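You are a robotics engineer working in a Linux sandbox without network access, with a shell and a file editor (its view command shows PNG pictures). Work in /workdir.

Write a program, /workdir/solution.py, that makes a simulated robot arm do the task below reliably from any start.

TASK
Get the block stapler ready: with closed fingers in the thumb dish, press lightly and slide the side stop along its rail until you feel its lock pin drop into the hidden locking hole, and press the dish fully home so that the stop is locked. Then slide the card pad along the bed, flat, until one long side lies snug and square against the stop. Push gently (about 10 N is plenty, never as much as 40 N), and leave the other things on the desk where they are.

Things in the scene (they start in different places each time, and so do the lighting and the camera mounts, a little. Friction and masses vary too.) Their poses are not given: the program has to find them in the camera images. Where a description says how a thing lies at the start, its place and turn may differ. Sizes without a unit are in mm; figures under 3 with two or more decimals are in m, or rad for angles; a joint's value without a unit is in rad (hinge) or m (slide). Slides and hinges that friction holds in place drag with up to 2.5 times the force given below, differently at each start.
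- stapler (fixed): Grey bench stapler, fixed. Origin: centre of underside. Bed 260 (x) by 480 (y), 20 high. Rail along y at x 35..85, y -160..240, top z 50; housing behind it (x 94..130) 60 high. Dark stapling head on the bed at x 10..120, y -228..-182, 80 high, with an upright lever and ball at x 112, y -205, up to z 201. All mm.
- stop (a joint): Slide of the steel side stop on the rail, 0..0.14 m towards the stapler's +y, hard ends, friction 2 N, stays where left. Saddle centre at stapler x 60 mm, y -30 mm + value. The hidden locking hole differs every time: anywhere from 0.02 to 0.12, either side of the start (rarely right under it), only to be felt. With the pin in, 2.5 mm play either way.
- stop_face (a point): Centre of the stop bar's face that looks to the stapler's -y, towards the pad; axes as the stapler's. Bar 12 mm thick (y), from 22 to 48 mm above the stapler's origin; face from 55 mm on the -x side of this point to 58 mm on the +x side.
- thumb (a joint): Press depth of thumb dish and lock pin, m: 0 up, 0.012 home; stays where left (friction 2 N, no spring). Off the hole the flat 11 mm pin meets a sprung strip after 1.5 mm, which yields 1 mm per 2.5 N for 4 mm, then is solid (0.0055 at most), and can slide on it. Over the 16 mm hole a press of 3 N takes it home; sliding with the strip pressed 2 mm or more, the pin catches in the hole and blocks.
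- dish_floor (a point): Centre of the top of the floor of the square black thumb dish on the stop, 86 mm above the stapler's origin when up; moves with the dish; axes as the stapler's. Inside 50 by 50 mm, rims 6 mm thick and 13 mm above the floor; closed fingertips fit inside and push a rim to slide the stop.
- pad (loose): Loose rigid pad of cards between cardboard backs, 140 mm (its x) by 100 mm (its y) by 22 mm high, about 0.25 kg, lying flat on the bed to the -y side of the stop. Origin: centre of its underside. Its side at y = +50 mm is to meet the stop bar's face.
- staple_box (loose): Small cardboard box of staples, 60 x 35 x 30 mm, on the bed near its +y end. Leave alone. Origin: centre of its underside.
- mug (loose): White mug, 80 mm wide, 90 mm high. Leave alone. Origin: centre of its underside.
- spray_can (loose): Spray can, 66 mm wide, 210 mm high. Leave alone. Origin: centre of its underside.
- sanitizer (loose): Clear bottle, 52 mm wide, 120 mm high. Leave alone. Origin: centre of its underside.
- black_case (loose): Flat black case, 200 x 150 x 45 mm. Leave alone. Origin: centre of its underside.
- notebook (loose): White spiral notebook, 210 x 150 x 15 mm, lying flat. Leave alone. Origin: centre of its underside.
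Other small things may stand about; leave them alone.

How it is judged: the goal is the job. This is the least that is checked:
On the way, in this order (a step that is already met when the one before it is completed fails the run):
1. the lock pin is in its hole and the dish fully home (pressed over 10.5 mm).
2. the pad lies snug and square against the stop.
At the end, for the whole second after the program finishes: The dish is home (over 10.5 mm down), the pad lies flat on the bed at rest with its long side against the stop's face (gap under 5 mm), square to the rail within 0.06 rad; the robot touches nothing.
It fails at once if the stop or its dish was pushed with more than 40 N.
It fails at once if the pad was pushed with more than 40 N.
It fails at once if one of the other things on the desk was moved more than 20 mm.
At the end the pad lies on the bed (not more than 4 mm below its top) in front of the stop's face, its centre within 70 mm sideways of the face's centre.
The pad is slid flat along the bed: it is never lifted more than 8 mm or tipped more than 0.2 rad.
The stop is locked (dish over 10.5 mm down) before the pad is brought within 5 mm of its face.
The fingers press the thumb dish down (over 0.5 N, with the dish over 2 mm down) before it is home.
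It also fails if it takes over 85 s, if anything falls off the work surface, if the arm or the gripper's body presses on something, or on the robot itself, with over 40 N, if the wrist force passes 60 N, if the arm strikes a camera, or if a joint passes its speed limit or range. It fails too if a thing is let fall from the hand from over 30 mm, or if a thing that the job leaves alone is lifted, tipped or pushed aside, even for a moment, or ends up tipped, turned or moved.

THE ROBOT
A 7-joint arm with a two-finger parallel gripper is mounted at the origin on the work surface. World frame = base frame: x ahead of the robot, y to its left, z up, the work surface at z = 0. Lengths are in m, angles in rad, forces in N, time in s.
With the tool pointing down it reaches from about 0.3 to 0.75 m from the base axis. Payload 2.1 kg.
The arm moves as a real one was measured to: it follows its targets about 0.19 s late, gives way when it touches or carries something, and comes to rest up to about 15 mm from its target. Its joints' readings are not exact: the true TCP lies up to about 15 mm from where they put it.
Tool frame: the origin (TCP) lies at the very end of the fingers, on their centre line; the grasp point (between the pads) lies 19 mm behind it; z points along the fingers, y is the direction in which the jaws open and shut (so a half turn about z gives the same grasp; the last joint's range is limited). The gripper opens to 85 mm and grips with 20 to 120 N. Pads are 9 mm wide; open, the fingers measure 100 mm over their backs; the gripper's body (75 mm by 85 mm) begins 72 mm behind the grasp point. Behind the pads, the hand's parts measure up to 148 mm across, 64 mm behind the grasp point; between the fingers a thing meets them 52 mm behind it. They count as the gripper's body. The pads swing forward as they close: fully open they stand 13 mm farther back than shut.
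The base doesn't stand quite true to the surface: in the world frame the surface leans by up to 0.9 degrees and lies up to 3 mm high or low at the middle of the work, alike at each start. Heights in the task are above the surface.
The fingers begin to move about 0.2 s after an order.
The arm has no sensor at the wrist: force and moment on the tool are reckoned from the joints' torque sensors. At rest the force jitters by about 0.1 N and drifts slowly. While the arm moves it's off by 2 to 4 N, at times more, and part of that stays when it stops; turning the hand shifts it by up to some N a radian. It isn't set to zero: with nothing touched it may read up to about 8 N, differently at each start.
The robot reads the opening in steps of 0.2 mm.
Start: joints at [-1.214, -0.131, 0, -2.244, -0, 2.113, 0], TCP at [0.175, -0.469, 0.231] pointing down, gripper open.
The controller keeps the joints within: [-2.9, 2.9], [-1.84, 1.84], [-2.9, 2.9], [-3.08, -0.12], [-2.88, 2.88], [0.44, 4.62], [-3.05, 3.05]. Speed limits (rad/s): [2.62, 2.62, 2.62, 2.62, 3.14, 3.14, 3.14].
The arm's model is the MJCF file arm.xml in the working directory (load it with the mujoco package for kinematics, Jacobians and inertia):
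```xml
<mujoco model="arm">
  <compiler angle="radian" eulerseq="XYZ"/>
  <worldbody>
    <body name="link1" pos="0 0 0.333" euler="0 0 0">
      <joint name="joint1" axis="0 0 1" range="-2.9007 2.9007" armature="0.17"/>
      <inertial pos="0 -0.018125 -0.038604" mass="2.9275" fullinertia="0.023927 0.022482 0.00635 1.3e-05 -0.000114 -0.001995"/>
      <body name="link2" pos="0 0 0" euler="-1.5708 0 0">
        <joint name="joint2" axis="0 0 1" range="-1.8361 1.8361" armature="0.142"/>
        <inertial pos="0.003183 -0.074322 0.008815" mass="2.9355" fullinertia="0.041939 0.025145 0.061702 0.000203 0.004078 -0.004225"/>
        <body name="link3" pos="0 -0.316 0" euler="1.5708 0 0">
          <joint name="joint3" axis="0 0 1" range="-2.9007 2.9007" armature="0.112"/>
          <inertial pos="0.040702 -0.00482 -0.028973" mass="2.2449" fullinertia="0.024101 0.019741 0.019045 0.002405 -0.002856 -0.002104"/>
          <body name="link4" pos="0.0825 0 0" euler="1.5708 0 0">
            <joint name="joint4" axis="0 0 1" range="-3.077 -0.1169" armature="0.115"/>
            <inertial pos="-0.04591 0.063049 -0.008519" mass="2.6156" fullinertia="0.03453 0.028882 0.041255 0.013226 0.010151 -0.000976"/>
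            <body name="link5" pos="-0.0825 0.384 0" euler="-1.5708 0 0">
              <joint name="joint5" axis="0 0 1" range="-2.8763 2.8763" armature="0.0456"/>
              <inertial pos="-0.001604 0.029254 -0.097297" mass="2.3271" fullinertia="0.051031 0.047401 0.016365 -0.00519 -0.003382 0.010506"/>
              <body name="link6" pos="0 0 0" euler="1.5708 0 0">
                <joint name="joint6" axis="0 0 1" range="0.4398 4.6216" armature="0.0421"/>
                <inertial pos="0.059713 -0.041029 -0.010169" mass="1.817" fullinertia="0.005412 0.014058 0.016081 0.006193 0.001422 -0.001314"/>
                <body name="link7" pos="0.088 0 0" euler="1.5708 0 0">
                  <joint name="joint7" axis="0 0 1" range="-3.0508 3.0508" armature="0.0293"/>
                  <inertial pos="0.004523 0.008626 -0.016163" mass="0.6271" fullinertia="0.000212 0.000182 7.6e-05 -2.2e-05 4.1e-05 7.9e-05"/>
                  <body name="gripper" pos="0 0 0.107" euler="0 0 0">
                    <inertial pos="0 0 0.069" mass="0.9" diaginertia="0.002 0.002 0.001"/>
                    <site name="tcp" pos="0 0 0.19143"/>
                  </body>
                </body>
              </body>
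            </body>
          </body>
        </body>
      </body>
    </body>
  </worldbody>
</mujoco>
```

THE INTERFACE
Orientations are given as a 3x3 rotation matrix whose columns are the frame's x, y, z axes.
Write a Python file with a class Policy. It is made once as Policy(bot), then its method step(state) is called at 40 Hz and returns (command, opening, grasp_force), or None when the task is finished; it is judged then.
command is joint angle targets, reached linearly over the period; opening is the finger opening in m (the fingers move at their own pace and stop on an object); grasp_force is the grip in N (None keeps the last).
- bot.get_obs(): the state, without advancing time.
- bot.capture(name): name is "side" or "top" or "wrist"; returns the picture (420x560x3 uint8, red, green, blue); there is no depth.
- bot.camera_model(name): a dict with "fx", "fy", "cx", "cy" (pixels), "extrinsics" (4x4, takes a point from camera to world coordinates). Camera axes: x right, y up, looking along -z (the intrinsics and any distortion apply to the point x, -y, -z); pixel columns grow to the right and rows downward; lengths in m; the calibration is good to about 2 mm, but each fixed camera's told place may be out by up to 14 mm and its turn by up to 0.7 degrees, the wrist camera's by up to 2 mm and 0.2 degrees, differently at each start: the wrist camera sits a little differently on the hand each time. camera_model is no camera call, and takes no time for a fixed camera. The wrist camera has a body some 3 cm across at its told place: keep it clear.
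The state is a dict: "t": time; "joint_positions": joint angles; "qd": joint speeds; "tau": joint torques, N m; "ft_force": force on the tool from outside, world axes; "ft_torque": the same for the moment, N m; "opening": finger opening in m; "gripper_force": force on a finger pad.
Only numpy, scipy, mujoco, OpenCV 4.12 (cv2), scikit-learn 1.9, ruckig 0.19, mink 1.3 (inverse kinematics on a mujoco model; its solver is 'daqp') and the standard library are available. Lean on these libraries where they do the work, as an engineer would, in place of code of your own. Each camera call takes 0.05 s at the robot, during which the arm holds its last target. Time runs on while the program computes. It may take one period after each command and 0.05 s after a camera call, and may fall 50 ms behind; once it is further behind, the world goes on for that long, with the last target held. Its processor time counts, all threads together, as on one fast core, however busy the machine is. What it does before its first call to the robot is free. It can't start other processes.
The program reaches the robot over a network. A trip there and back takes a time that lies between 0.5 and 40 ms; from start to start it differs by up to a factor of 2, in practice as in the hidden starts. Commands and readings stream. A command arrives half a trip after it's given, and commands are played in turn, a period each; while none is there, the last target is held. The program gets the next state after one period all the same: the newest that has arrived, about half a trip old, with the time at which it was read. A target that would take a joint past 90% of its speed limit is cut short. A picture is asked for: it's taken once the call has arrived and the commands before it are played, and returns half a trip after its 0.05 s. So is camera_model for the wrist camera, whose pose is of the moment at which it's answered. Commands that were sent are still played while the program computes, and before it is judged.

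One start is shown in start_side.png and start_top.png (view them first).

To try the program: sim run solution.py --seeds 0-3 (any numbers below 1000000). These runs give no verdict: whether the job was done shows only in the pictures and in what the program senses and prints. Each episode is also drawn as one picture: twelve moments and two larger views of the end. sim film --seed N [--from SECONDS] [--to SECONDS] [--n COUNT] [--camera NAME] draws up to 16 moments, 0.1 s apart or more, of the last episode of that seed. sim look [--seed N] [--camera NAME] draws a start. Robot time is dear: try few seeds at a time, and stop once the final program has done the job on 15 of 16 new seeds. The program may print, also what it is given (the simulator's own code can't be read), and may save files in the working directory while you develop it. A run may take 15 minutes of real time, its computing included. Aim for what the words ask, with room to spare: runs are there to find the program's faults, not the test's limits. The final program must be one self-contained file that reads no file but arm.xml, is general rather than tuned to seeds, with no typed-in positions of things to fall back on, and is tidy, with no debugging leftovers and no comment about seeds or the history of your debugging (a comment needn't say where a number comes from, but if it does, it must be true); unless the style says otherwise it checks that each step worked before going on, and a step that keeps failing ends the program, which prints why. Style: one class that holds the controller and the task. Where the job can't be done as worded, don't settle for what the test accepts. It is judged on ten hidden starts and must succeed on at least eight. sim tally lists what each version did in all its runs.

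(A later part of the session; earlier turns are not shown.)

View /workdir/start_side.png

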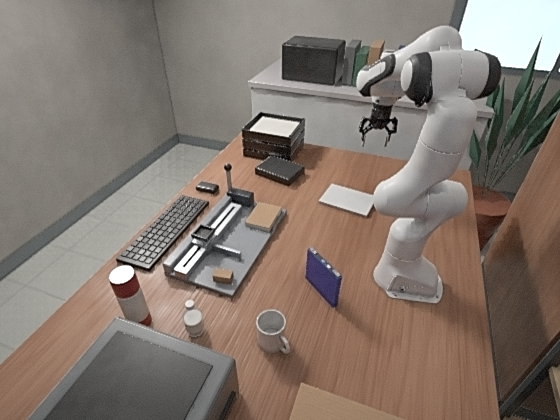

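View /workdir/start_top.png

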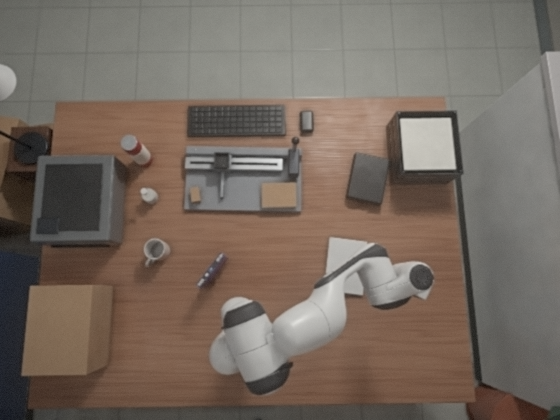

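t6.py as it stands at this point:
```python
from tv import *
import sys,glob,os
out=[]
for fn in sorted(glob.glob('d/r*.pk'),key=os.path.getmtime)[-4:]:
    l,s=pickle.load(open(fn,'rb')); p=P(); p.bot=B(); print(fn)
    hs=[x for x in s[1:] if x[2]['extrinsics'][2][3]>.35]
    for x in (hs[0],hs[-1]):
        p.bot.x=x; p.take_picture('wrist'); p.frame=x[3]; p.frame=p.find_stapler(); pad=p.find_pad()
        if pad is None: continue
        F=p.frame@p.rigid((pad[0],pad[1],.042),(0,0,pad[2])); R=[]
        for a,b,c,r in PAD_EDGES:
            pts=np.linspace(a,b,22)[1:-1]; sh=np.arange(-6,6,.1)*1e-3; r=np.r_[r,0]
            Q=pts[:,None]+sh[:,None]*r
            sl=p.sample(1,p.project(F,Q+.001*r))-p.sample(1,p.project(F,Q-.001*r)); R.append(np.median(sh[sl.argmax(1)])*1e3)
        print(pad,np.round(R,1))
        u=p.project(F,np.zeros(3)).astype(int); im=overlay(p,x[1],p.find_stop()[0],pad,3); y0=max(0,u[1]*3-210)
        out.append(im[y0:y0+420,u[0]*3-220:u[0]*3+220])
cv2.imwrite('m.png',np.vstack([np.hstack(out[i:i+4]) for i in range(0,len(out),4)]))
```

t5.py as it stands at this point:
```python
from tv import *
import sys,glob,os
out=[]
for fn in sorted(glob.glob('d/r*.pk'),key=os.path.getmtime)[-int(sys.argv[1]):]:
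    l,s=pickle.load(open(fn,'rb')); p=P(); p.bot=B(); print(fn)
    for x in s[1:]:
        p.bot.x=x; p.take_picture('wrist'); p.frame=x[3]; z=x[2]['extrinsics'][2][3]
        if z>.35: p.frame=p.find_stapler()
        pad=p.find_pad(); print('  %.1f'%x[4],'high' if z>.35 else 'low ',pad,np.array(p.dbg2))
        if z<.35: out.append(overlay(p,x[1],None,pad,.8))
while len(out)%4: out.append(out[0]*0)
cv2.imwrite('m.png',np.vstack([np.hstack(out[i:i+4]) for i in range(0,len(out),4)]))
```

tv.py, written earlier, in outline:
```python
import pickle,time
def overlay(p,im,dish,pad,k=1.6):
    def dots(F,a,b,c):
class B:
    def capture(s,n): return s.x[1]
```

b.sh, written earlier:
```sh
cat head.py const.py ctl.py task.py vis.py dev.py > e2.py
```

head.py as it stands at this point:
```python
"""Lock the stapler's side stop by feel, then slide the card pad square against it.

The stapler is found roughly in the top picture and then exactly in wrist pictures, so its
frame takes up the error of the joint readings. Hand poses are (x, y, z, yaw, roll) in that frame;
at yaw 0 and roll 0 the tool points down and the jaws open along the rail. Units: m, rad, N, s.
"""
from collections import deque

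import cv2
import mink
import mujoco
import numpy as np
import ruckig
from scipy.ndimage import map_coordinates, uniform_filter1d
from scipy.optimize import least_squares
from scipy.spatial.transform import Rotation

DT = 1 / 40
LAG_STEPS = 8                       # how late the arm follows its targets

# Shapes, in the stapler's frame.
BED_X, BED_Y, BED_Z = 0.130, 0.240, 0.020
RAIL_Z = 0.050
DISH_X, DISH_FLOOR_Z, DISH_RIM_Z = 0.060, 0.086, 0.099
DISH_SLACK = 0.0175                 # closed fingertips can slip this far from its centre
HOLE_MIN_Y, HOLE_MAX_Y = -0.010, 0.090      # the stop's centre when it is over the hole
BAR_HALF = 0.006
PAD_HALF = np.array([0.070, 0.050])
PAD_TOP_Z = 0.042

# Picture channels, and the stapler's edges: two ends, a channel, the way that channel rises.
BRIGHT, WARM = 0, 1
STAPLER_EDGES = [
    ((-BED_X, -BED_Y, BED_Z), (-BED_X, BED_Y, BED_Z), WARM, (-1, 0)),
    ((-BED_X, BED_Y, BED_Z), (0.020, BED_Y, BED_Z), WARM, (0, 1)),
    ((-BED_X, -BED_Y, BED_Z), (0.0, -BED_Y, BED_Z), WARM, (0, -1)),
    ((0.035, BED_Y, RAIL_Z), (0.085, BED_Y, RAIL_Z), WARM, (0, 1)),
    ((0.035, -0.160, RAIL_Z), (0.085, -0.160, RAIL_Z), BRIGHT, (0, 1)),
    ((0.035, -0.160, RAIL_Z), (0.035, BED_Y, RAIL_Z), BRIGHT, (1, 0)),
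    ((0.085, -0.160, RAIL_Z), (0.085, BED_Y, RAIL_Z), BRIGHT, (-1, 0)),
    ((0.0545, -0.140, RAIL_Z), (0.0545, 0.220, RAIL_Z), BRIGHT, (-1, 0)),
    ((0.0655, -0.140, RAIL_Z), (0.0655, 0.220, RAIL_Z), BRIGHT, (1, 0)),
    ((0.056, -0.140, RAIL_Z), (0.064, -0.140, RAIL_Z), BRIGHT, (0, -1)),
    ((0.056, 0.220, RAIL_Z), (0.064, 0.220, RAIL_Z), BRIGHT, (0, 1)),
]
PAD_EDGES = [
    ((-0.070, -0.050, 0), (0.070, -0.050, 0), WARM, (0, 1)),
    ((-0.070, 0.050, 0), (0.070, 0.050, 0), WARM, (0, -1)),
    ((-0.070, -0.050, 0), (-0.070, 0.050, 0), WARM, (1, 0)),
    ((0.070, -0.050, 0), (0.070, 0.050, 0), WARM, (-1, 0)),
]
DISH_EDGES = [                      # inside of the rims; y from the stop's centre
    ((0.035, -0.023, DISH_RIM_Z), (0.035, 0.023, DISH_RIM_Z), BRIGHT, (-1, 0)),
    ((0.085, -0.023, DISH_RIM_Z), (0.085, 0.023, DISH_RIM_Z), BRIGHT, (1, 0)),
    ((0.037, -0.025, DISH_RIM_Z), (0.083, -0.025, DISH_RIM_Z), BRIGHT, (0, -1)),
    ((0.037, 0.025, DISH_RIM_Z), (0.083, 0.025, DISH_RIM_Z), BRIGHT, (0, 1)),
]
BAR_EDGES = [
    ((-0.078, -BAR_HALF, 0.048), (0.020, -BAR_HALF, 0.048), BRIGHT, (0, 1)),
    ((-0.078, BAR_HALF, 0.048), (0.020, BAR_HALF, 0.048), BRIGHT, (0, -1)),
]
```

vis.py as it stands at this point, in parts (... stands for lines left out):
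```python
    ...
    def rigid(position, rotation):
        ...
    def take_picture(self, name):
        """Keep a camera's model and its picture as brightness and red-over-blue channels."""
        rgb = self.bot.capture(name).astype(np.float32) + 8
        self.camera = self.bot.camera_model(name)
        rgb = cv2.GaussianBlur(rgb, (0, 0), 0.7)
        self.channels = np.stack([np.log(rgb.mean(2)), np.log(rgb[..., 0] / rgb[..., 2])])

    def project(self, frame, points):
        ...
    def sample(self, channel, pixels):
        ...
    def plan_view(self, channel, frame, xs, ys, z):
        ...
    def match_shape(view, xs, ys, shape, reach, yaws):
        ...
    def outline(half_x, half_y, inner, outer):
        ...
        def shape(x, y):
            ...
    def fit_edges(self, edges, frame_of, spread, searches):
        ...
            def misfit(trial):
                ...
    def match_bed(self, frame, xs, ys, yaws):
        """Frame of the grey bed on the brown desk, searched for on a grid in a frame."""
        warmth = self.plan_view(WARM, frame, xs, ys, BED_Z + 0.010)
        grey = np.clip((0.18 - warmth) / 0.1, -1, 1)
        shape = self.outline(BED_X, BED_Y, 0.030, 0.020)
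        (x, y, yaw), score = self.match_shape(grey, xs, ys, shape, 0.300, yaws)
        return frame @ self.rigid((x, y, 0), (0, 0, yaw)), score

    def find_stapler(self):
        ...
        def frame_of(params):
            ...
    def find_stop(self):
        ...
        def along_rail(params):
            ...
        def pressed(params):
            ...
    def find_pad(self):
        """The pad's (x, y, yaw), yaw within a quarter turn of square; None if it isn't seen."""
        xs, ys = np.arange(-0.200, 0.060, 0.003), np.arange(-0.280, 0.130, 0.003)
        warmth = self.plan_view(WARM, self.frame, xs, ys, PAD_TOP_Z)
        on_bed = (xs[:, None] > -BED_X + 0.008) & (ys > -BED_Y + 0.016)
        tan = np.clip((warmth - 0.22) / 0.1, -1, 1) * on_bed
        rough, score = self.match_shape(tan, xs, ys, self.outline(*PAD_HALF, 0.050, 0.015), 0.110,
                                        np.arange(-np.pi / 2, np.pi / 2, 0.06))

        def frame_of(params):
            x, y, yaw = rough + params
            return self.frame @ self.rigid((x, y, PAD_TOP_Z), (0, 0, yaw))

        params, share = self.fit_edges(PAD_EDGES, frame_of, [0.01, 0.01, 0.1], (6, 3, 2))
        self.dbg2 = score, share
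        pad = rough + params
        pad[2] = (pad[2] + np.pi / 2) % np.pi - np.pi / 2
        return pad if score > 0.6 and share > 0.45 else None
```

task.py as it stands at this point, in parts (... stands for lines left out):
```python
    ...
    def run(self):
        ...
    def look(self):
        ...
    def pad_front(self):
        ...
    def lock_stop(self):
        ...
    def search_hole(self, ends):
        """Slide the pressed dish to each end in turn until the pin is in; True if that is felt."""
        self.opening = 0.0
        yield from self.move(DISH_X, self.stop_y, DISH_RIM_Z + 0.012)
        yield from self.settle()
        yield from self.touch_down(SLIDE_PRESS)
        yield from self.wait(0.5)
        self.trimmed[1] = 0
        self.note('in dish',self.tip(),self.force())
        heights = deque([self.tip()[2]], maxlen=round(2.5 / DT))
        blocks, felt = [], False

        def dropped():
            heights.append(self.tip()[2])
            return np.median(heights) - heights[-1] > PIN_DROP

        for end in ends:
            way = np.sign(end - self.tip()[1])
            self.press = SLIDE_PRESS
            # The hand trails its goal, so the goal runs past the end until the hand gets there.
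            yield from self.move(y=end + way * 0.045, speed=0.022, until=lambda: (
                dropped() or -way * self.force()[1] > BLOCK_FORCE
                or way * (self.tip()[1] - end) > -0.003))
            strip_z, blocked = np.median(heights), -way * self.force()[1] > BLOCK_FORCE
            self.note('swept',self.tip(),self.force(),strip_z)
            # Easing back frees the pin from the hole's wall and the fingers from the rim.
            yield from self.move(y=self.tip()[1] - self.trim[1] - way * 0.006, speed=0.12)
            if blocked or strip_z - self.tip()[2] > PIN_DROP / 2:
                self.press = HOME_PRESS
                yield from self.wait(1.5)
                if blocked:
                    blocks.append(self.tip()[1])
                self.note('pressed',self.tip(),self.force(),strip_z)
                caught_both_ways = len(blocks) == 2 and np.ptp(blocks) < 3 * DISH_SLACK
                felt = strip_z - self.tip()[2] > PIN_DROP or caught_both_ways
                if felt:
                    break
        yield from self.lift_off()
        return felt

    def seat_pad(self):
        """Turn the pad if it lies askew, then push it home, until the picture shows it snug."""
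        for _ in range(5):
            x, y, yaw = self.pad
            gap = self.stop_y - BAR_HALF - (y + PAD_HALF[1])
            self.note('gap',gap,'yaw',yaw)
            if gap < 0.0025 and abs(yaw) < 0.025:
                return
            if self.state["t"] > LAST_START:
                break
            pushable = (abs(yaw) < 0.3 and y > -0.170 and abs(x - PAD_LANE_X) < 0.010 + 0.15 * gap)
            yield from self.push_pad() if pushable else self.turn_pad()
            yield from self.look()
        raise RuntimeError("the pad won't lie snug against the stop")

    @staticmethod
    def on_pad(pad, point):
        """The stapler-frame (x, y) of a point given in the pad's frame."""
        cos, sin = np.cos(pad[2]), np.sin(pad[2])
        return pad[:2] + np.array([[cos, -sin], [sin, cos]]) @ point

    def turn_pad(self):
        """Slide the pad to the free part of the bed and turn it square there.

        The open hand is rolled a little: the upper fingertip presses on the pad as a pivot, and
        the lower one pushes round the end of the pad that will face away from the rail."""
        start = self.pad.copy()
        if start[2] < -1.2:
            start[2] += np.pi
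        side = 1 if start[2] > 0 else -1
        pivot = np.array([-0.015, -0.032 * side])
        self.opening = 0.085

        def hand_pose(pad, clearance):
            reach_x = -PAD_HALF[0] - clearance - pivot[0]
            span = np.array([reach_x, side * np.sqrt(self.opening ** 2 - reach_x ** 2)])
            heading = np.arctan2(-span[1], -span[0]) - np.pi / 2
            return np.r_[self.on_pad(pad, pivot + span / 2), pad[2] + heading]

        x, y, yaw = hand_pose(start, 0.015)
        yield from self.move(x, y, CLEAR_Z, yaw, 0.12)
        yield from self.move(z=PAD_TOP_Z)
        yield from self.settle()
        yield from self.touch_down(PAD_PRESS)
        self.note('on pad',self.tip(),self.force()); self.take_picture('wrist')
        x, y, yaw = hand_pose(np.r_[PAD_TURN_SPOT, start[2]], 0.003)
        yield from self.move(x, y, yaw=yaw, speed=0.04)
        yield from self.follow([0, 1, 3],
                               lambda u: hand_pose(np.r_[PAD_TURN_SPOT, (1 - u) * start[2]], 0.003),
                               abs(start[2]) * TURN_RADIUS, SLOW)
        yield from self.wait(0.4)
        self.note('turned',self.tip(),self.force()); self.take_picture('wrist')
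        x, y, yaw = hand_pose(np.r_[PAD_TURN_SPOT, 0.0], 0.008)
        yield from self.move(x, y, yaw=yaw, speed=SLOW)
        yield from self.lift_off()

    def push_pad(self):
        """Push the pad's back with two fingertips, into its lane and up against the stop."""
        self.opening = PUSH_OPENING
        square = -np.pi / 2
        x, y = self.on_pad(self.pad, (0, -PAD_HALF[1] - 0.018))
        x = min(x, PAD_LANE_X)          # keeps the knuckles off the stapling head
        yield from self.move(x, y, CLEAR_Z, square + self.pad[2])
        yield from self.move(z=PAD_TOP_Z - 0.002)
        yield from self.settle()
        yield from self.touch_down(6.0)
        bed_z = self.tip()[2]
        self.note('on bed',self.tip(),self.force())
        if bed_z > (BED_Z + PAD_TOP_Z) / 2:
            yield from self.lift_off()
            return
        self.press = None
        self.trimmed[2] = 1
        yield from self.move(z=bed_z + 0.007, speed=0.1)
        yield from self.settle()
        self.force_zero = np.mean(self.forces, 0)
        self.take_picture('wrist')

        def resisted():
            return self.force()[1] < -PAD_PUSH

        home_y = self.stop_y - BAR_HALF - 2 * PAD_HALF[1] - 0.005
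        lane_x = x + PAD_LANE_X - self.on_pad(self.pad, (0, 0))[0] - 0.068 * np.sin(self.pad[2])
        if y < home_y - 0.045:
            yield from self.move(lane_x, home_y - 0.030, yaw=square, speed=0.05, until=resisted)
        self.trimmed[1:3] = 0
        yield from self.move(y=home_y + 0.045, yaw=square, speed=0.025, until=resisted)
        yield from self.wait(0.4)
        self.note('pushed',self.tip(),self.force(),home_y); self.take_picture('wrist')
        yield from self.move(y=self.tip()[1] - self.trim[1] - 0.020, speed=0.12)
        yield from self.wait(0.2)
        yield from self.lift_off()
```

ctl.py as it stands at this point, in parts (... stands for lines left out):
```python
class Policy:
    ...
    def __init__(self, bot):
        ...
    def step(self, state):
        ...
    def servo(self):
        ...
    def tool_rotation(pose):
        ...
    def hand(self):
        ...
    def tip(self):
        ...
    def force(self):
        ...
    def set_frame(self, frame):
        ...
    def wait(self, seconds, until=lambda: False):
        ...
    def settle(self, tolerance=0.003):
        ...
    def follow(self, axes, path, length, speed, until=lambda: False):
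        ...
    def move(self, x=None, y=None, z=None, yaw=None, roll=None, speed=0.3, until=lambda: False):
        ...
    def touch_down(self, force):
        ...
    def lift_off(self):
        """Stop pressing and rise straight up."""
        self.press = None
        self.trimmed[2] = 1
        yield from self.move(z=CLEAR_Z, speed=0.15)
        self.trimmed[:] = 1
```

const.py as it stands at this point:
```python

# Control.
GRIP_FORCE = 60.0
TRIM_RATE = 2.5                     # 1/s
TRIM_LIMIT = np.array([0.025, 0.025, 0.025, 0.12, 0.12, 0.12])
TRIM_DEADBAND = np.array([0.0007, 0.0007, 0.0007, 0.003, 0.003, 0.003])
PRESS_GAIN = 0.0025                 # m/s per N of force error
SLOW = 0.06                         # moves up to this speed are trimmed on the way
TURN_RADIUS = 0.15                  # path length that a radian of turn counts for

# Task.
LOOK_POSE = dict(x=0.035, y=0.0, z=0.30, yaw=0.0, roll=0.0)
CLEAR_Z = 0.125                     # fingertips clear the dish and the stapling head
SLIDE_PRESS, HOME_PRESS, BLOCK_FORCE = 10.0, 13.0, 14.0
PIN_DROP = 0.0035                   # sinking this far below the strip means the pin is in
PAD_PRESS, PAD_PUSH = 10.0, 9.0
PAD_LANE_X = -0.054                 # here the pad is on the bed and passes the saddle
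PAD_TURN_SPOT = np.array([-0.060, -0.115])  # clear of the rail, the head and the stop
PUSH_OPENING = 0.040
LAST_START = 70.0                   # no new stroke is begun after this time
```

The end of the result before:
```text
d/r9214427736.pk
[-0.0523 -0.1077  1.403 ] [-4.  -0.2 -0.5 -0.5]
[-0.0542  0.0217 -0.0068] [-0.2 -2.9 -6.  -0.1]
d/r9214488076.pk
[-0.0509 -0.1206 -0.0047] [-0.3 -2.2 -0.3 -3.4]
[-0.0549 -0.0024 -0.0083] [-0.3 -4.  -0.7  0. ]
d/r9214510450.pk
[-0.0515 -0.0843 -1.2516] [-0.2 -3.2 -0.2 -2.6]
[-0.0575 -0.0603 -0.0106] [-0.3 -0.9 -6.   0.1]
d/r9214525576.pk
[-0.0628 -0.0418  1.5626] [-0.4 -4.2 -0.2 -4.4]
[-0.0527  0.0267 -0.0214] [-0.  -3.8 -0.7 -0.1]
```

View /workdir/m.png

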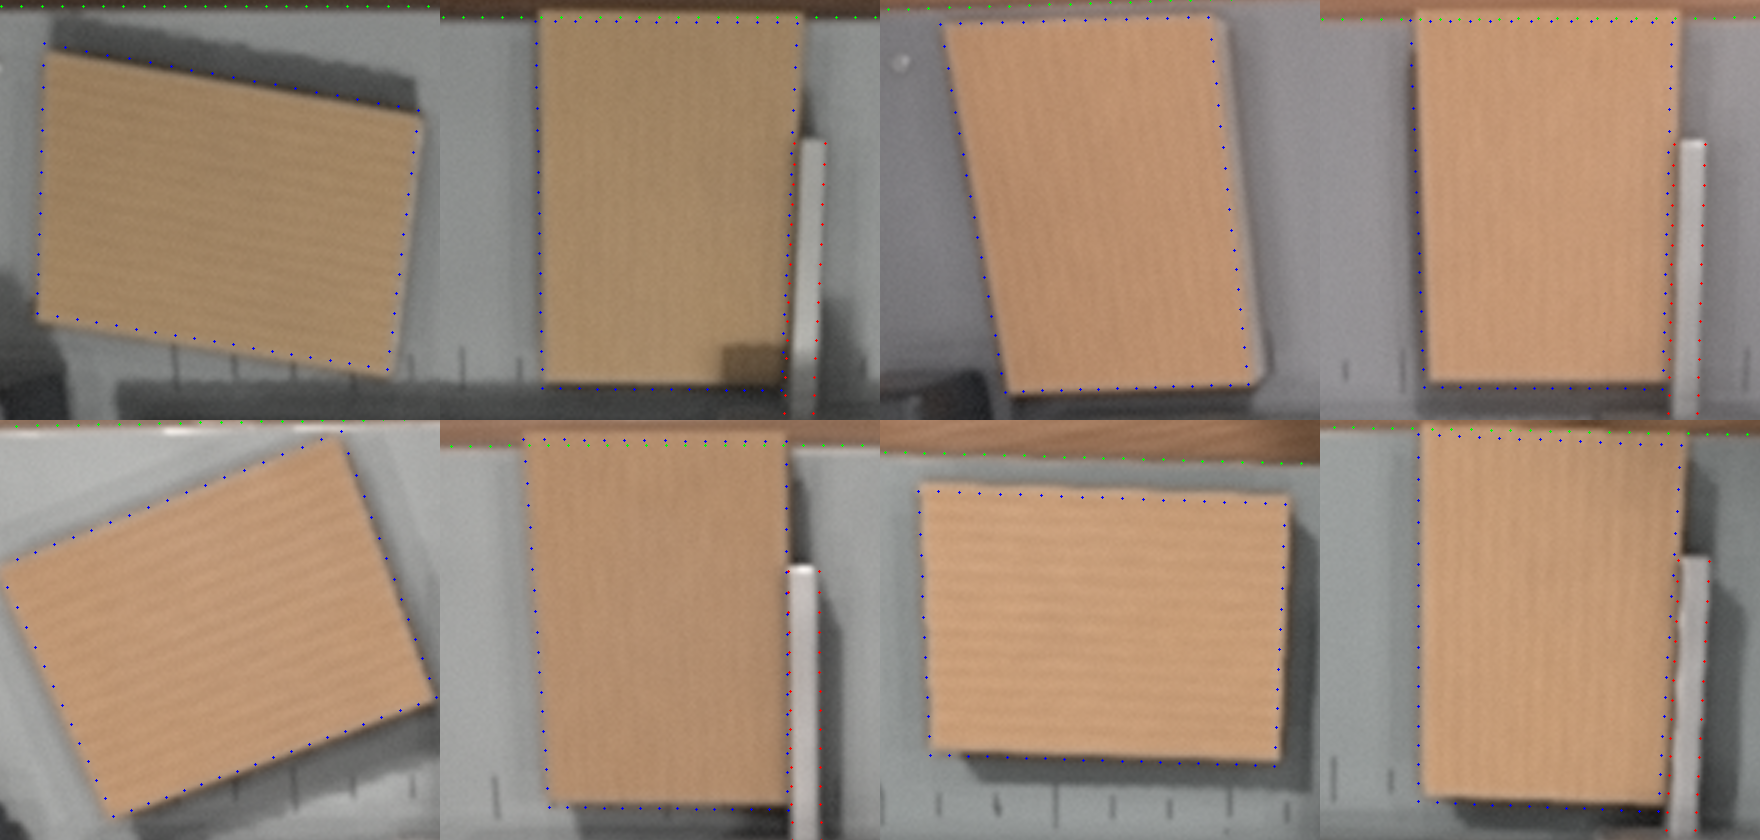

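```bash
cd /workdir; python - <<'E'
h=open('head.py').read()
h=h.replace("BRIGHT, WARM = 0, 1","BRIGHT, WARM, HUE = 0, 1, 2")
open('head.py','w').write(h)
v=open('vis.py').read()
v=v.replace('''        """Keep a camera's model and its picture as brightness and red-over-blue channels."""
''','''        """Keep a camera's model, and its picture as log brightness, red less blue (which
        places colour edges truly) and red over blue (which ignores shadows)."""
''').replace("""        self.channels = np.stack([np.log(rgb.mean(2)), np.log(rgb[..., 0] / rgb[..., 2])])
""","""        red, blue = rgb[..., 0], rgb[..., 2]
        self.channels = np.stack([np.log(rgb.mean(2)), (red - blue) / rgb.mean(),
                                  np.log(red / blue)])
""").replace("warmth = self.plan_view(WARM","hue = self.plan_view(HUE").replace("- warmth","- hue").replace("(warmth -","(hue -")
v=v.replace("score > 0.6 and share > 0.45","score > 0.6 and share > 0.35")
open('vis.py','w').write(v)
t=open('task.py').read()
t=t.replace("""        yield from self.touch_down(SLIDE_PRESS)
        yield from self.wait(0.5)
        self.trimmed[1] = 0
""","""        yield from self.touch_down(SLIDE_PRESS)
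        self.trimmed[:2] = 0
        yield from self.wait(0.4)
""")
t=t.replace('''    def turn_pad(self):''','''    def hover_at_pad(self, x, y, z, yaw, roll):
        """Come down to a pose at the pad, and correct it with a picture from close by."""
        yield from self.move(x, y, CLEAR_Z, yaw, roll)
        yield from self.move(z=z)
        yield from self.settle(0.010)
        self.take_picture("wrist")
        seen = self.find_pad()
        self.note('close',seen,np.array(self.dbg2))
        if seen is not None and np.linalg.norm(seen[:2] - self.pad[:2]) < 0.025:
            self.set_frame(self.frame @ self.rigid((*(seen - self.pad)[:2], 0), (0, 0, 0)))
            yield from self.move(x, y, speed=SLOW)
        yield from self.settle()

    def turn_pad(self):''')
t=t.replace("""        yield from self.move(x, y, CLEAR_Z, yaw, 0.12)
        yield from self.move(z=PAD_TOP_Z)
        yield from self.settle()
""","""        yield from self.hover_at_pad(x, y, PAD_TOP_Z - 0.002, yaw, 0.12)
""").replace("""        yield from self.move(x, y, CLEAR_Z, square + self.pad[2])
        yield from self.move(z=PAD_TOP_Z - 0.002)
        yield from self.settle()
""","""        yield from self.hover_at_pad(x, y, BED_Z + 0.016, square + self.pad[2], 0.0)
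""")
t=t.replace("pivot = np.array([-0.015, -0.032 * side])","pivot = np.array([-0.010, -0.032 * side])").replace("hand_pose(start, 0.015)","hand_pose(start, 0.013)")
t=t.replace("if gap < 0.0025 and abs(yaw) < 0.025:","if gap < 0.0025 and abs(yaw) < 0.03:")
t=t.replace("self.note('on pad',self.tip(),self.force()); self.take_picture('wrist')","self.note('on pad',self.tip(),self.force())").replace("        self.take_picture('wrist')\n\n        def resisted","\n        def resisted")
open('task.py','w').write(t)
c=open('ctl.py').read()
c=c.replace("CLEAR_Z, speed=0.15","CLEAR_Z, speed=0.2")
open('ctl.py','w').write(c)
E
python t6.py; python t5.py 4 | grep low
```

```text
d/r9214427736.pk
[-0.0506 -0.1079  1.4026] [-1.1 -0.4 -0.5 -0.7]
[-0.0577  0.0231 -0.0096] [-0.5 -0.6 -0.4 -1.3]
d/r9214488076.pk
[-0.0512 -0.1192 -0.0018] [-0.4 -0.8 -0.4 -1.1]
[-0.0574  0.     -0.0061] [-0.7 -0.7 -1.6  0.2]
d/r9214510450.pk
[-0.0507 -0.0861 -1.2525] [-0.4 -1.  -1.1 -0.4]
[-0.0599 -0.0602 -0.0139] [-0.3 -0.3 -1.8 -0.2]
d/r9214525576.pk
[-0.0656 -0.0405  1.5614] [-0.8 -0.6 -0.4 -1.3]
[-0.0556  0.028  -0.0168] [-0.2 -1.2 -1.2 -0.3]
  22.4 low  [-0.0534 -0.1001  1.4237] [0.9086 0.95  ]
  27.7 low  [-0.0599 -0.11    0.1178] [0.7968 0.9   ]
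  39.2 low  [-0.0599 -0.1126  0.1412] [0.7377 0.725 ]
  44.7 low  [-0.0603  0.0329 -0.0022] [0.804  0.5875]
  26.7 low  [-0.0539 -0.1115  0.0111] [0.7654 0.4875]
  31.7 low  [-0.0593  0.0085 -0.0045] [0.8017 0.5625]
  27.5 low  [-0.0497 -0.0811 -1.2429] [0.8978 0.9625]
  34.2 low  [-0.0579 -0.1176  0.0269] [0.7828 0.7   ]
  57.6 low  [-0.0597 -0.1183  0.0256] [0.732 0.575]
  61.1 low  [-0.0554 -0.0539  0.0079] [0.8175 0.7875]
  20.1 low  [-0.068  -0.033  -1.5588] [0.8603 0.625 ]
  26.7 low  [-0.0612 -0.1131  0.1272] [0.7751 0.7375]
  38.0 low  [-0.0588 -0.1149  0.1509] [0.7556 0.55  ]
  43.5 low  [-0.0589  0.0347 -0.0063] [0.8149 0.5   ]
  54.7 low  [-0.0585  0.0329 -0.0071] [0.7627 0.4875]
  57.0 low  [-0.0583  0.0345 -0.0047] [0.8077 0.5   ]
  68.3 low  [-0.0583  0.032  -0.0041] [0.7559 0.5   ]
  70.4 low  [-0.0585  0.0333 -0.0099] [0.8084 0.5375]
```

```bash
cd /workdir; sed -i 's/PAD_LANE_X = -0.054/PAD_LANE_X = -0.052/' const.py; sh b.sh; sim run e2.py --seeds 3,4,6,28,34; python t5.py 5 >/dev/null
```

View /workdir/m.png

```text
seed 3: ran (33.32 s, 0.34 s of it while the program computed)
  peaks (forces smoothed over 0.04 s; joint_speed as a share of its limit): {'wrist_N': 14.51, 'joint_speed': 0.41}
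  printed:
    3.7 look 0.8636 [ 0.5606 -0.1003  0.0088] [0.0153 0.0163] stop [0.0146 0.0031] [0.013  0.925  0.9625] pad [-0.0498 -0.1326  0.0007] [0.8418 0.875 ]
    9.1 in dish [0.0605 0.0156 0.0836] [-2.855   0.1813  8.8053]
    11.3 swept [0.0616 0.0395 0.0794] [-1.5317 -4.0391  3.762 ] 0.083
    13.3 pressed [0.0618 0.0448 0.0752] [-3.7677  5.4643 12.2984] 0.083
    15.4 look 0.9136 [ 0.5605 -0.1002  0.008 ] [0.0176 0.0156] stop [0.031  0.0148] [0.028 0.925 1.   ] pad [-0.0493 -0.1326 -0.0004] [0.8419 1.    ]
    15.4 felt True depth 0.0117
    15.4 gap 0.1077 yaw -0.0004
    18.4 close [-0.0485 -0.1264  0.0147] [0.7739 0.6875]
    21.5 on bed [-0.0526 -0.1994  0.0155] [-2.4178  1.7351  5.3291]
    27.4 pushed [-0.0545 -0.0755  0.0247] [  0.2158 -10.2937  -2.0378] -0.08
    31.8 look 0.8818 [ 0.5608 -0.1002  0.0084] [0.0185 0.0113] stop [0.0373 0.0155] [0.034  0.7375 1.    ] pad [-0.0573 -0.0199 -0.0081] [0.8398 0.9875]
    31.8 gap 0.0012 yaw -0.0081
    Done: the stop is locked and the pad lies against it.
    d/r9214621306.pk
seed 4: ran (36.58 s, 0.31 s of it while the program computed)
  peaks (forces smoothed over 0.04 s; joint_speed as a share of its limit): {'wrist_N': 15.84, 'joint_speed': 0.4}
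  printed:
    3.6 look 0.8864 [ 0.5535 -0.0664  0.0062] [-0.0038  0.0171] stop [ 0.0964 -0.0015] [0.098  0.9625 1.    ] pad [-0.0486 -0.1251 -0.0096] [0.8846 0.9875]
    8.8 in dish [0.0611 0.096  0.0854] [-1.3686 -1.3594  8.8532]
    10.2 swept [0.0611 0.1047 0.0851] [-0.6418 -7.4343  9.7953] 0.0851
    15.6 swept [0.0653 0.0123 0.0795] [0.4932 4.1136 2.5853] 0.0834
    17.6 pressed [0.0651 0.0131 0.0759] [-0.9096 -3.7625 12.2579] 0.0834
    19.7 look 0.9091 [ 0.5535 -0.0663  0.0053] [-0.0025  0.0195] stop [0.0242 0.0117] [0.027 0.8   1.   ] pad [-0.0485 -0.1252 -0.0054] [0.884 1.   ]
    19.7 felt True depth 0.0132
    19.7 gap 0.0934 yaw -0.0054
    22.6 close [-0.0491 -0.118   0.003 ] [0.797 0.75 ]
    25.3 on bed [-0.0517 -0.1929  0.0181] [-1.2534  1.0808  5.1164]
    30.7 pushed [-0.0541 -0.0831  0.0276] [ 0.9038 -9.6041 -0.7774] -0.0868
    35.1 look 0.8773 [ 0.5541 -0.0658  0.0057] [-0.0053  0.0169] stop [ 0.0299 -0.006 ] [0.032 0.925 0.55 ] pad [-0.0535 -0.0265 -0.0043] [0.8661 0.75  ]
    35.1 gap 0.0004 yaw -0.0043
    Done: the stop is locked and the pad lies against it.
    d/r9214623200.pk
seed 6: ran (37.33 s, 0.29 s of it while the program computed)
  peaks (forces smoothed over 0.04 s; joint_speed as a share of its limit): {'wrist_N': 14.55, 'joint_speed': 0.44}
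  printed:
    4.8 look 0.8955 [0.6164 0.0772 0.0086] [-0.004   0.0136] stop [-0.0147  0.0007] [-0.014  0.925  0.95 ] pad [-0.0492 -0.1332  0.0725] [0.8526 0.9375]
    10.2 in dish [ 0.0607 -0.0144  0.0826] [-2.0018 -0.3021  8.9392]
    14.9 swept [0.0604 0.0571 0.0788] [ 0.3913 -5.2705  4.913 ] 0.0823
    17.0 pressed [0.0609 0.0647 0.0754] [-6.2325  2.8431 12.9239] 0.0823
    19.1 look 0.9 [0.616  0.0773 0.0085] [-0.0029  0.0164] stop [0.0519 0.0114] [0.052  0.7375 1.    ] pad [-0.0489 -0.1334  0.0822] [0.856  0.9875]
    19.1 felt True depth 0.0107
    19.1 gap 0.1293 yaw 0.0822
    22.0 close [-0.0498 -0.1271  0.0953] [0.7784 0.8125]
    25.2 on bed [-0.0516 -0.2007  0.0151] [-0.3452 -1.0371  4.996 ]
    31.3 pushed [-0.0631 -0.0566  0.0251] [  0.8984 -10.1514  -0.2705] -0.0591
    35.8 look 0.9091 [0.6166 0.0783 0.0089] [-0.0014  0.0119] stop [0.0554 0.0136] [0.055 0.8   1.   ] pad [-0.0565 -0.001  -0.0098] [0.8465 0.75  ]
    35.8 gap 0.0004 yaw -0.0098
    Done: the stop is locked and the pad lies against it.
    d/r9214623147.pk
seed 28: ran (32.95 s, 0.33 s of it while the program computed)
  peaks (forces smoothed over 0.04 s; joint_speed as a share of its limit): {'wrist_N': 15.89, 'joint_speed': 0.41}
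  printed:
    4.7 look 0.8773 [0.5911 0.0617 0.0069] [0.0023 0.0093] stop [0.0008 0.0007] [0.002  0.925  0.9375] pad [-0.0504 -0.1205  0.069 ] [0.8238 0.8375]
    10.0 in dish [0.0603 0.0013 0.0836] [-3.1428  0.9249  8.7578]
    12.2 swept [0.0596 0.0253 0.0786] [-0.9614 -1.4792  2.1933] 0.0831
    14.2 pressed [0.061  0.031  0.0764] [-8.7564  3.309  13.0994] 0.0831
    16.3 look 0.9182 [0.5903 0.0615 0.0064] [0.0067 0.008 ] stop [0.0212 0.0148] [0.025  0.675  0.8625] pad [-0.0505 -0.1204  0.0669] [0.822 0.825]
    16.3 felt True depth 0.0141
    16.3 gap 0.0857 yaw 0.0669
    19.2 close [-0.0502 -0.1119  0.0848] [0.7544 0.675 ]
    21.9 on bed [-0.0511 -0.1877  0.0181] [-2.3416  0.0461  5.3862]
    27.1 pushed [-0.0608 -0.0884  0.0284] [-0.2902 -9.7413 -2.2566] -0.0898
    31.4 look 0.9091 [0.5906 0.0618 0.0069] [0.0044 0.0087] stop [0.0252 0.013 ] [0.029  0.6    0.7625] pad [-0.0554 -0.0315 -0.0076] [0.8475 1.    ]
    31.4 gap 0.0007 yaw -0.0076
    Done: the stop is locked and the pad lies against it.
    d/r9214620042.pk
seed 34: ran (50.38 s, 0.46 s of it while the program computed)
  peaks (forces smoothed over 0.04 s; joint_speed as a share of its limit): {'wrist_N': 19.08, 'joint_speed': 0.51}
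  printed:
    4.1 look 0.8591 [0.5056 0.1537 0.0083] [-0.0042  0.0107] stop [0.0885 0.0008] [0.091 1.    1.   ] pad [-0.0533 -0.1069  1.5504] [0.9295 0.9125]
    9.2 in dish [0.0613 0.0886 0.0843] [-3.5324 -0.0433  8.9655]
    10.6 swept [0.0613 0.1049 0.0838] [-1.467  -3.2539  9.7492] 0.084
    13.4 swept [0.0653 0.0628 0.0786] [-1.6133  3.3769  3.4208] 0.0826
    15.4 pressed [0.0664 0.0597 0.075 ] [-1.5823 -3.4688 13.1289] 0.0826
    17.5 look 0.8909 [0.505  0.1534 0.0074] [-0.001   0.0101] stop [0.0702 0.0134] [0.072 0.7   0.975] pad [-0.0538 -0.1066  1.5434] [0.9241 0.85  ]
    17.5 felt True depth 0.0126
    17.5 gap 0.1208 yaw 1.5434
    20.1 close [-0.0558 -0.1014  1.5535] [0.926 0.825]
    22.6 on pad [-0.0432 -0.1522  0.0217] [-2.6817  0.5144  8.1496]
    28.0 turned [-0.1062 -0.1156  0.0219] [2.1694 2.6132 6.9979]
    32.4 look 0.8727 [0.5055 0.1534 0.0074] [0.0021 0.0053] stop [0.071  0.0137] [0.073 0.75  1.   ] pad [-0.0625 -0.1149  0.0597] [0.8066 0.7625]
    32.4 gap 0.1299 yaw 0.0597
    35.3 close [-0.0661 -0.1097  0.0611] [0.7311 0.6625]
    38.1 on bed [-0.0593 -0.1826  0.0173] [-2.8706  0.6836  6.1958]
    44.4 pushed [-0.0515 -0.0381  0.029 ] [ -0.4512 -11.2546   1.1461] -0.04
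    48.8 look 0.8636 [0.5057 0.1538 0.0077] [-0.0024  0.0127] stop [0.0701 0.0135] [0.072 0.65  1.   ] pad [-0.0549  0.0142 -0.0003] [0.8661 0.9875]
    48.8 gap -0.0001 yaw -0.0003
    Done: the stop is locked and the pad lies against it.
    d/r9214651652.pk
seed 3 drawn, picture: /workdir/pics/film_11_3.png
seed 4 drawn, picture: /workdir/pics/film_11_4.png
seed 6 drawn, picture: /workdir/pics/film_11_6.png
seed 28 drawn, picture: /workdir/pics/film_11_28.png
seed 34 drawn, picture: /workdir/pics/film_11_34.png
5 run
```

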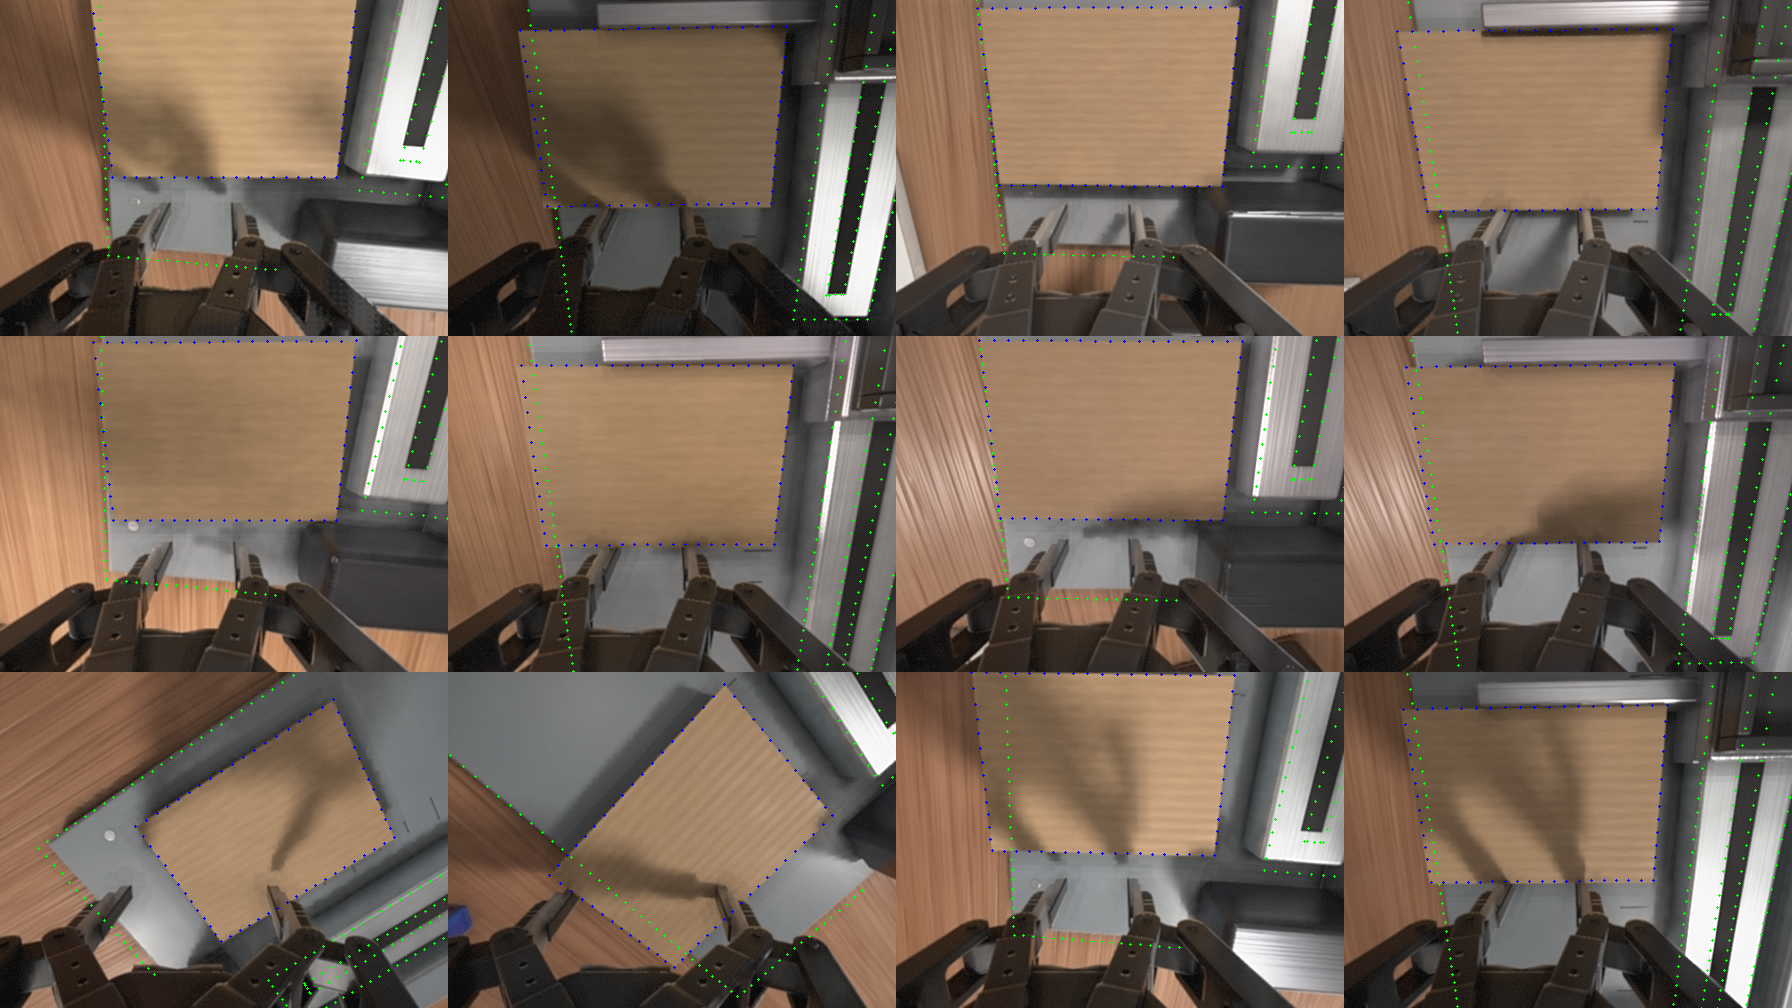

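```bash
cd /workdir; cat > t7.py <<'E'
from tv import *
import sys,glob,os
out=[]
for fn in sorted(glob.glob('d/r*.pk'),key=os.path.getmtime)[-int(sys.argv[1]):]:
    l,s=pickle.load(open(fn,'rb')); p=P(); p.bot=B(); r=[]
    hs=[x for x in s[1:] if x[2]['extrinsics'][2][3]>.35]
    for i,x in enumerate(hs):
        p.bot.x=x; p.take_picture('wrist'); p.frame=x[3]; p.frame=p.find_stapler(); y,d=p.find_stop(); r.append('%.1f/%.1f(%.2f)'%(y*1e3,d*1e3,p.dbg3[2]))
        if i in(0,1,len(hs)-1) :
            u=p.project(p.frame,np.array([.06,y,.09])).astype(int)-40; im=cv2.convertScaleAbs(cv2.resize(x[1][u[1]:u[1]+80,u[0]:u[0]+80,::-1],None,fx=4,fy=4,interpolation=cv2.INTER_CUBIC),alpha=1.6)
            for a,b,_,_ in DISH_EDGES:
                for q in p.project(p.frame,np.linspace(a,b,4)+(0,y,-d)): cv2.circle(im,tuple(((q-u+.5)*4).astype(int)),1,(0,255,255),-1)
            out.append(im)
    print(fn,*r)
while len(out)%6: out.append(out[0]*0)
cv2.imwrite('m.png',np.vstack([np.hstack(out[i:i+6]) for i in range(0,len(out),6)]))
E
python t7.py 10
```

View /workdir/m.png

```text
d/r9214110220.pk 26.3/0.0(0.94) 30.9/13.4(0.94) 30.2/12.6(1.00)
d/r9214427736.pk 99.5/0.4(1.00) 78.6/10.8(1.00) 78.2/14.5(0.97) 78.1/11.5(1.00)
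d/r9214488076.pk 74.4/0.1(0.99) 55.5/11.5(1.00) 55.5/11.4(1.00)
d/r9214510450.pk 14.2/-1.9(1.00) 27.3/0.4(1.00) 27.8/1.6(1.00) -3.3/10.3(1.00) -2.8/12.0(0.97)
d/r9214525576.pk 60.2/-1.3(1.00) 81.9/10.1(1.00) 81.9/10.9(1.00) 84.6/9.5(1.00) 84.8/11.5(1.00) 84.2/12.1(1.00) 84.7/10.4(1.00)
d/r9214620042.pk 0.8/0.7(0.94) 21.2/14.8(0.86) 25.2/13.0(0.76)
d/r9214621306.pk 14.6/3.1(0.96) 31.0/14.8(1.00) 37.3/15.5(1.00)
d/r9214623147.pk -14.7/0.7(0.95) 51.9/11.4(1.00) 55.4/13.6(1.00)
d/r9214623200.pk 96.4/-1.5(1.00) 24.2/11.7(1.00) 29.9/-6.0(0.55)
d/r9214651652.pk 88.5/0.8(1.00) 70.2/13.4(0.97) 71.0/13.7(1.00) 70.1/13.5(1.00)
```

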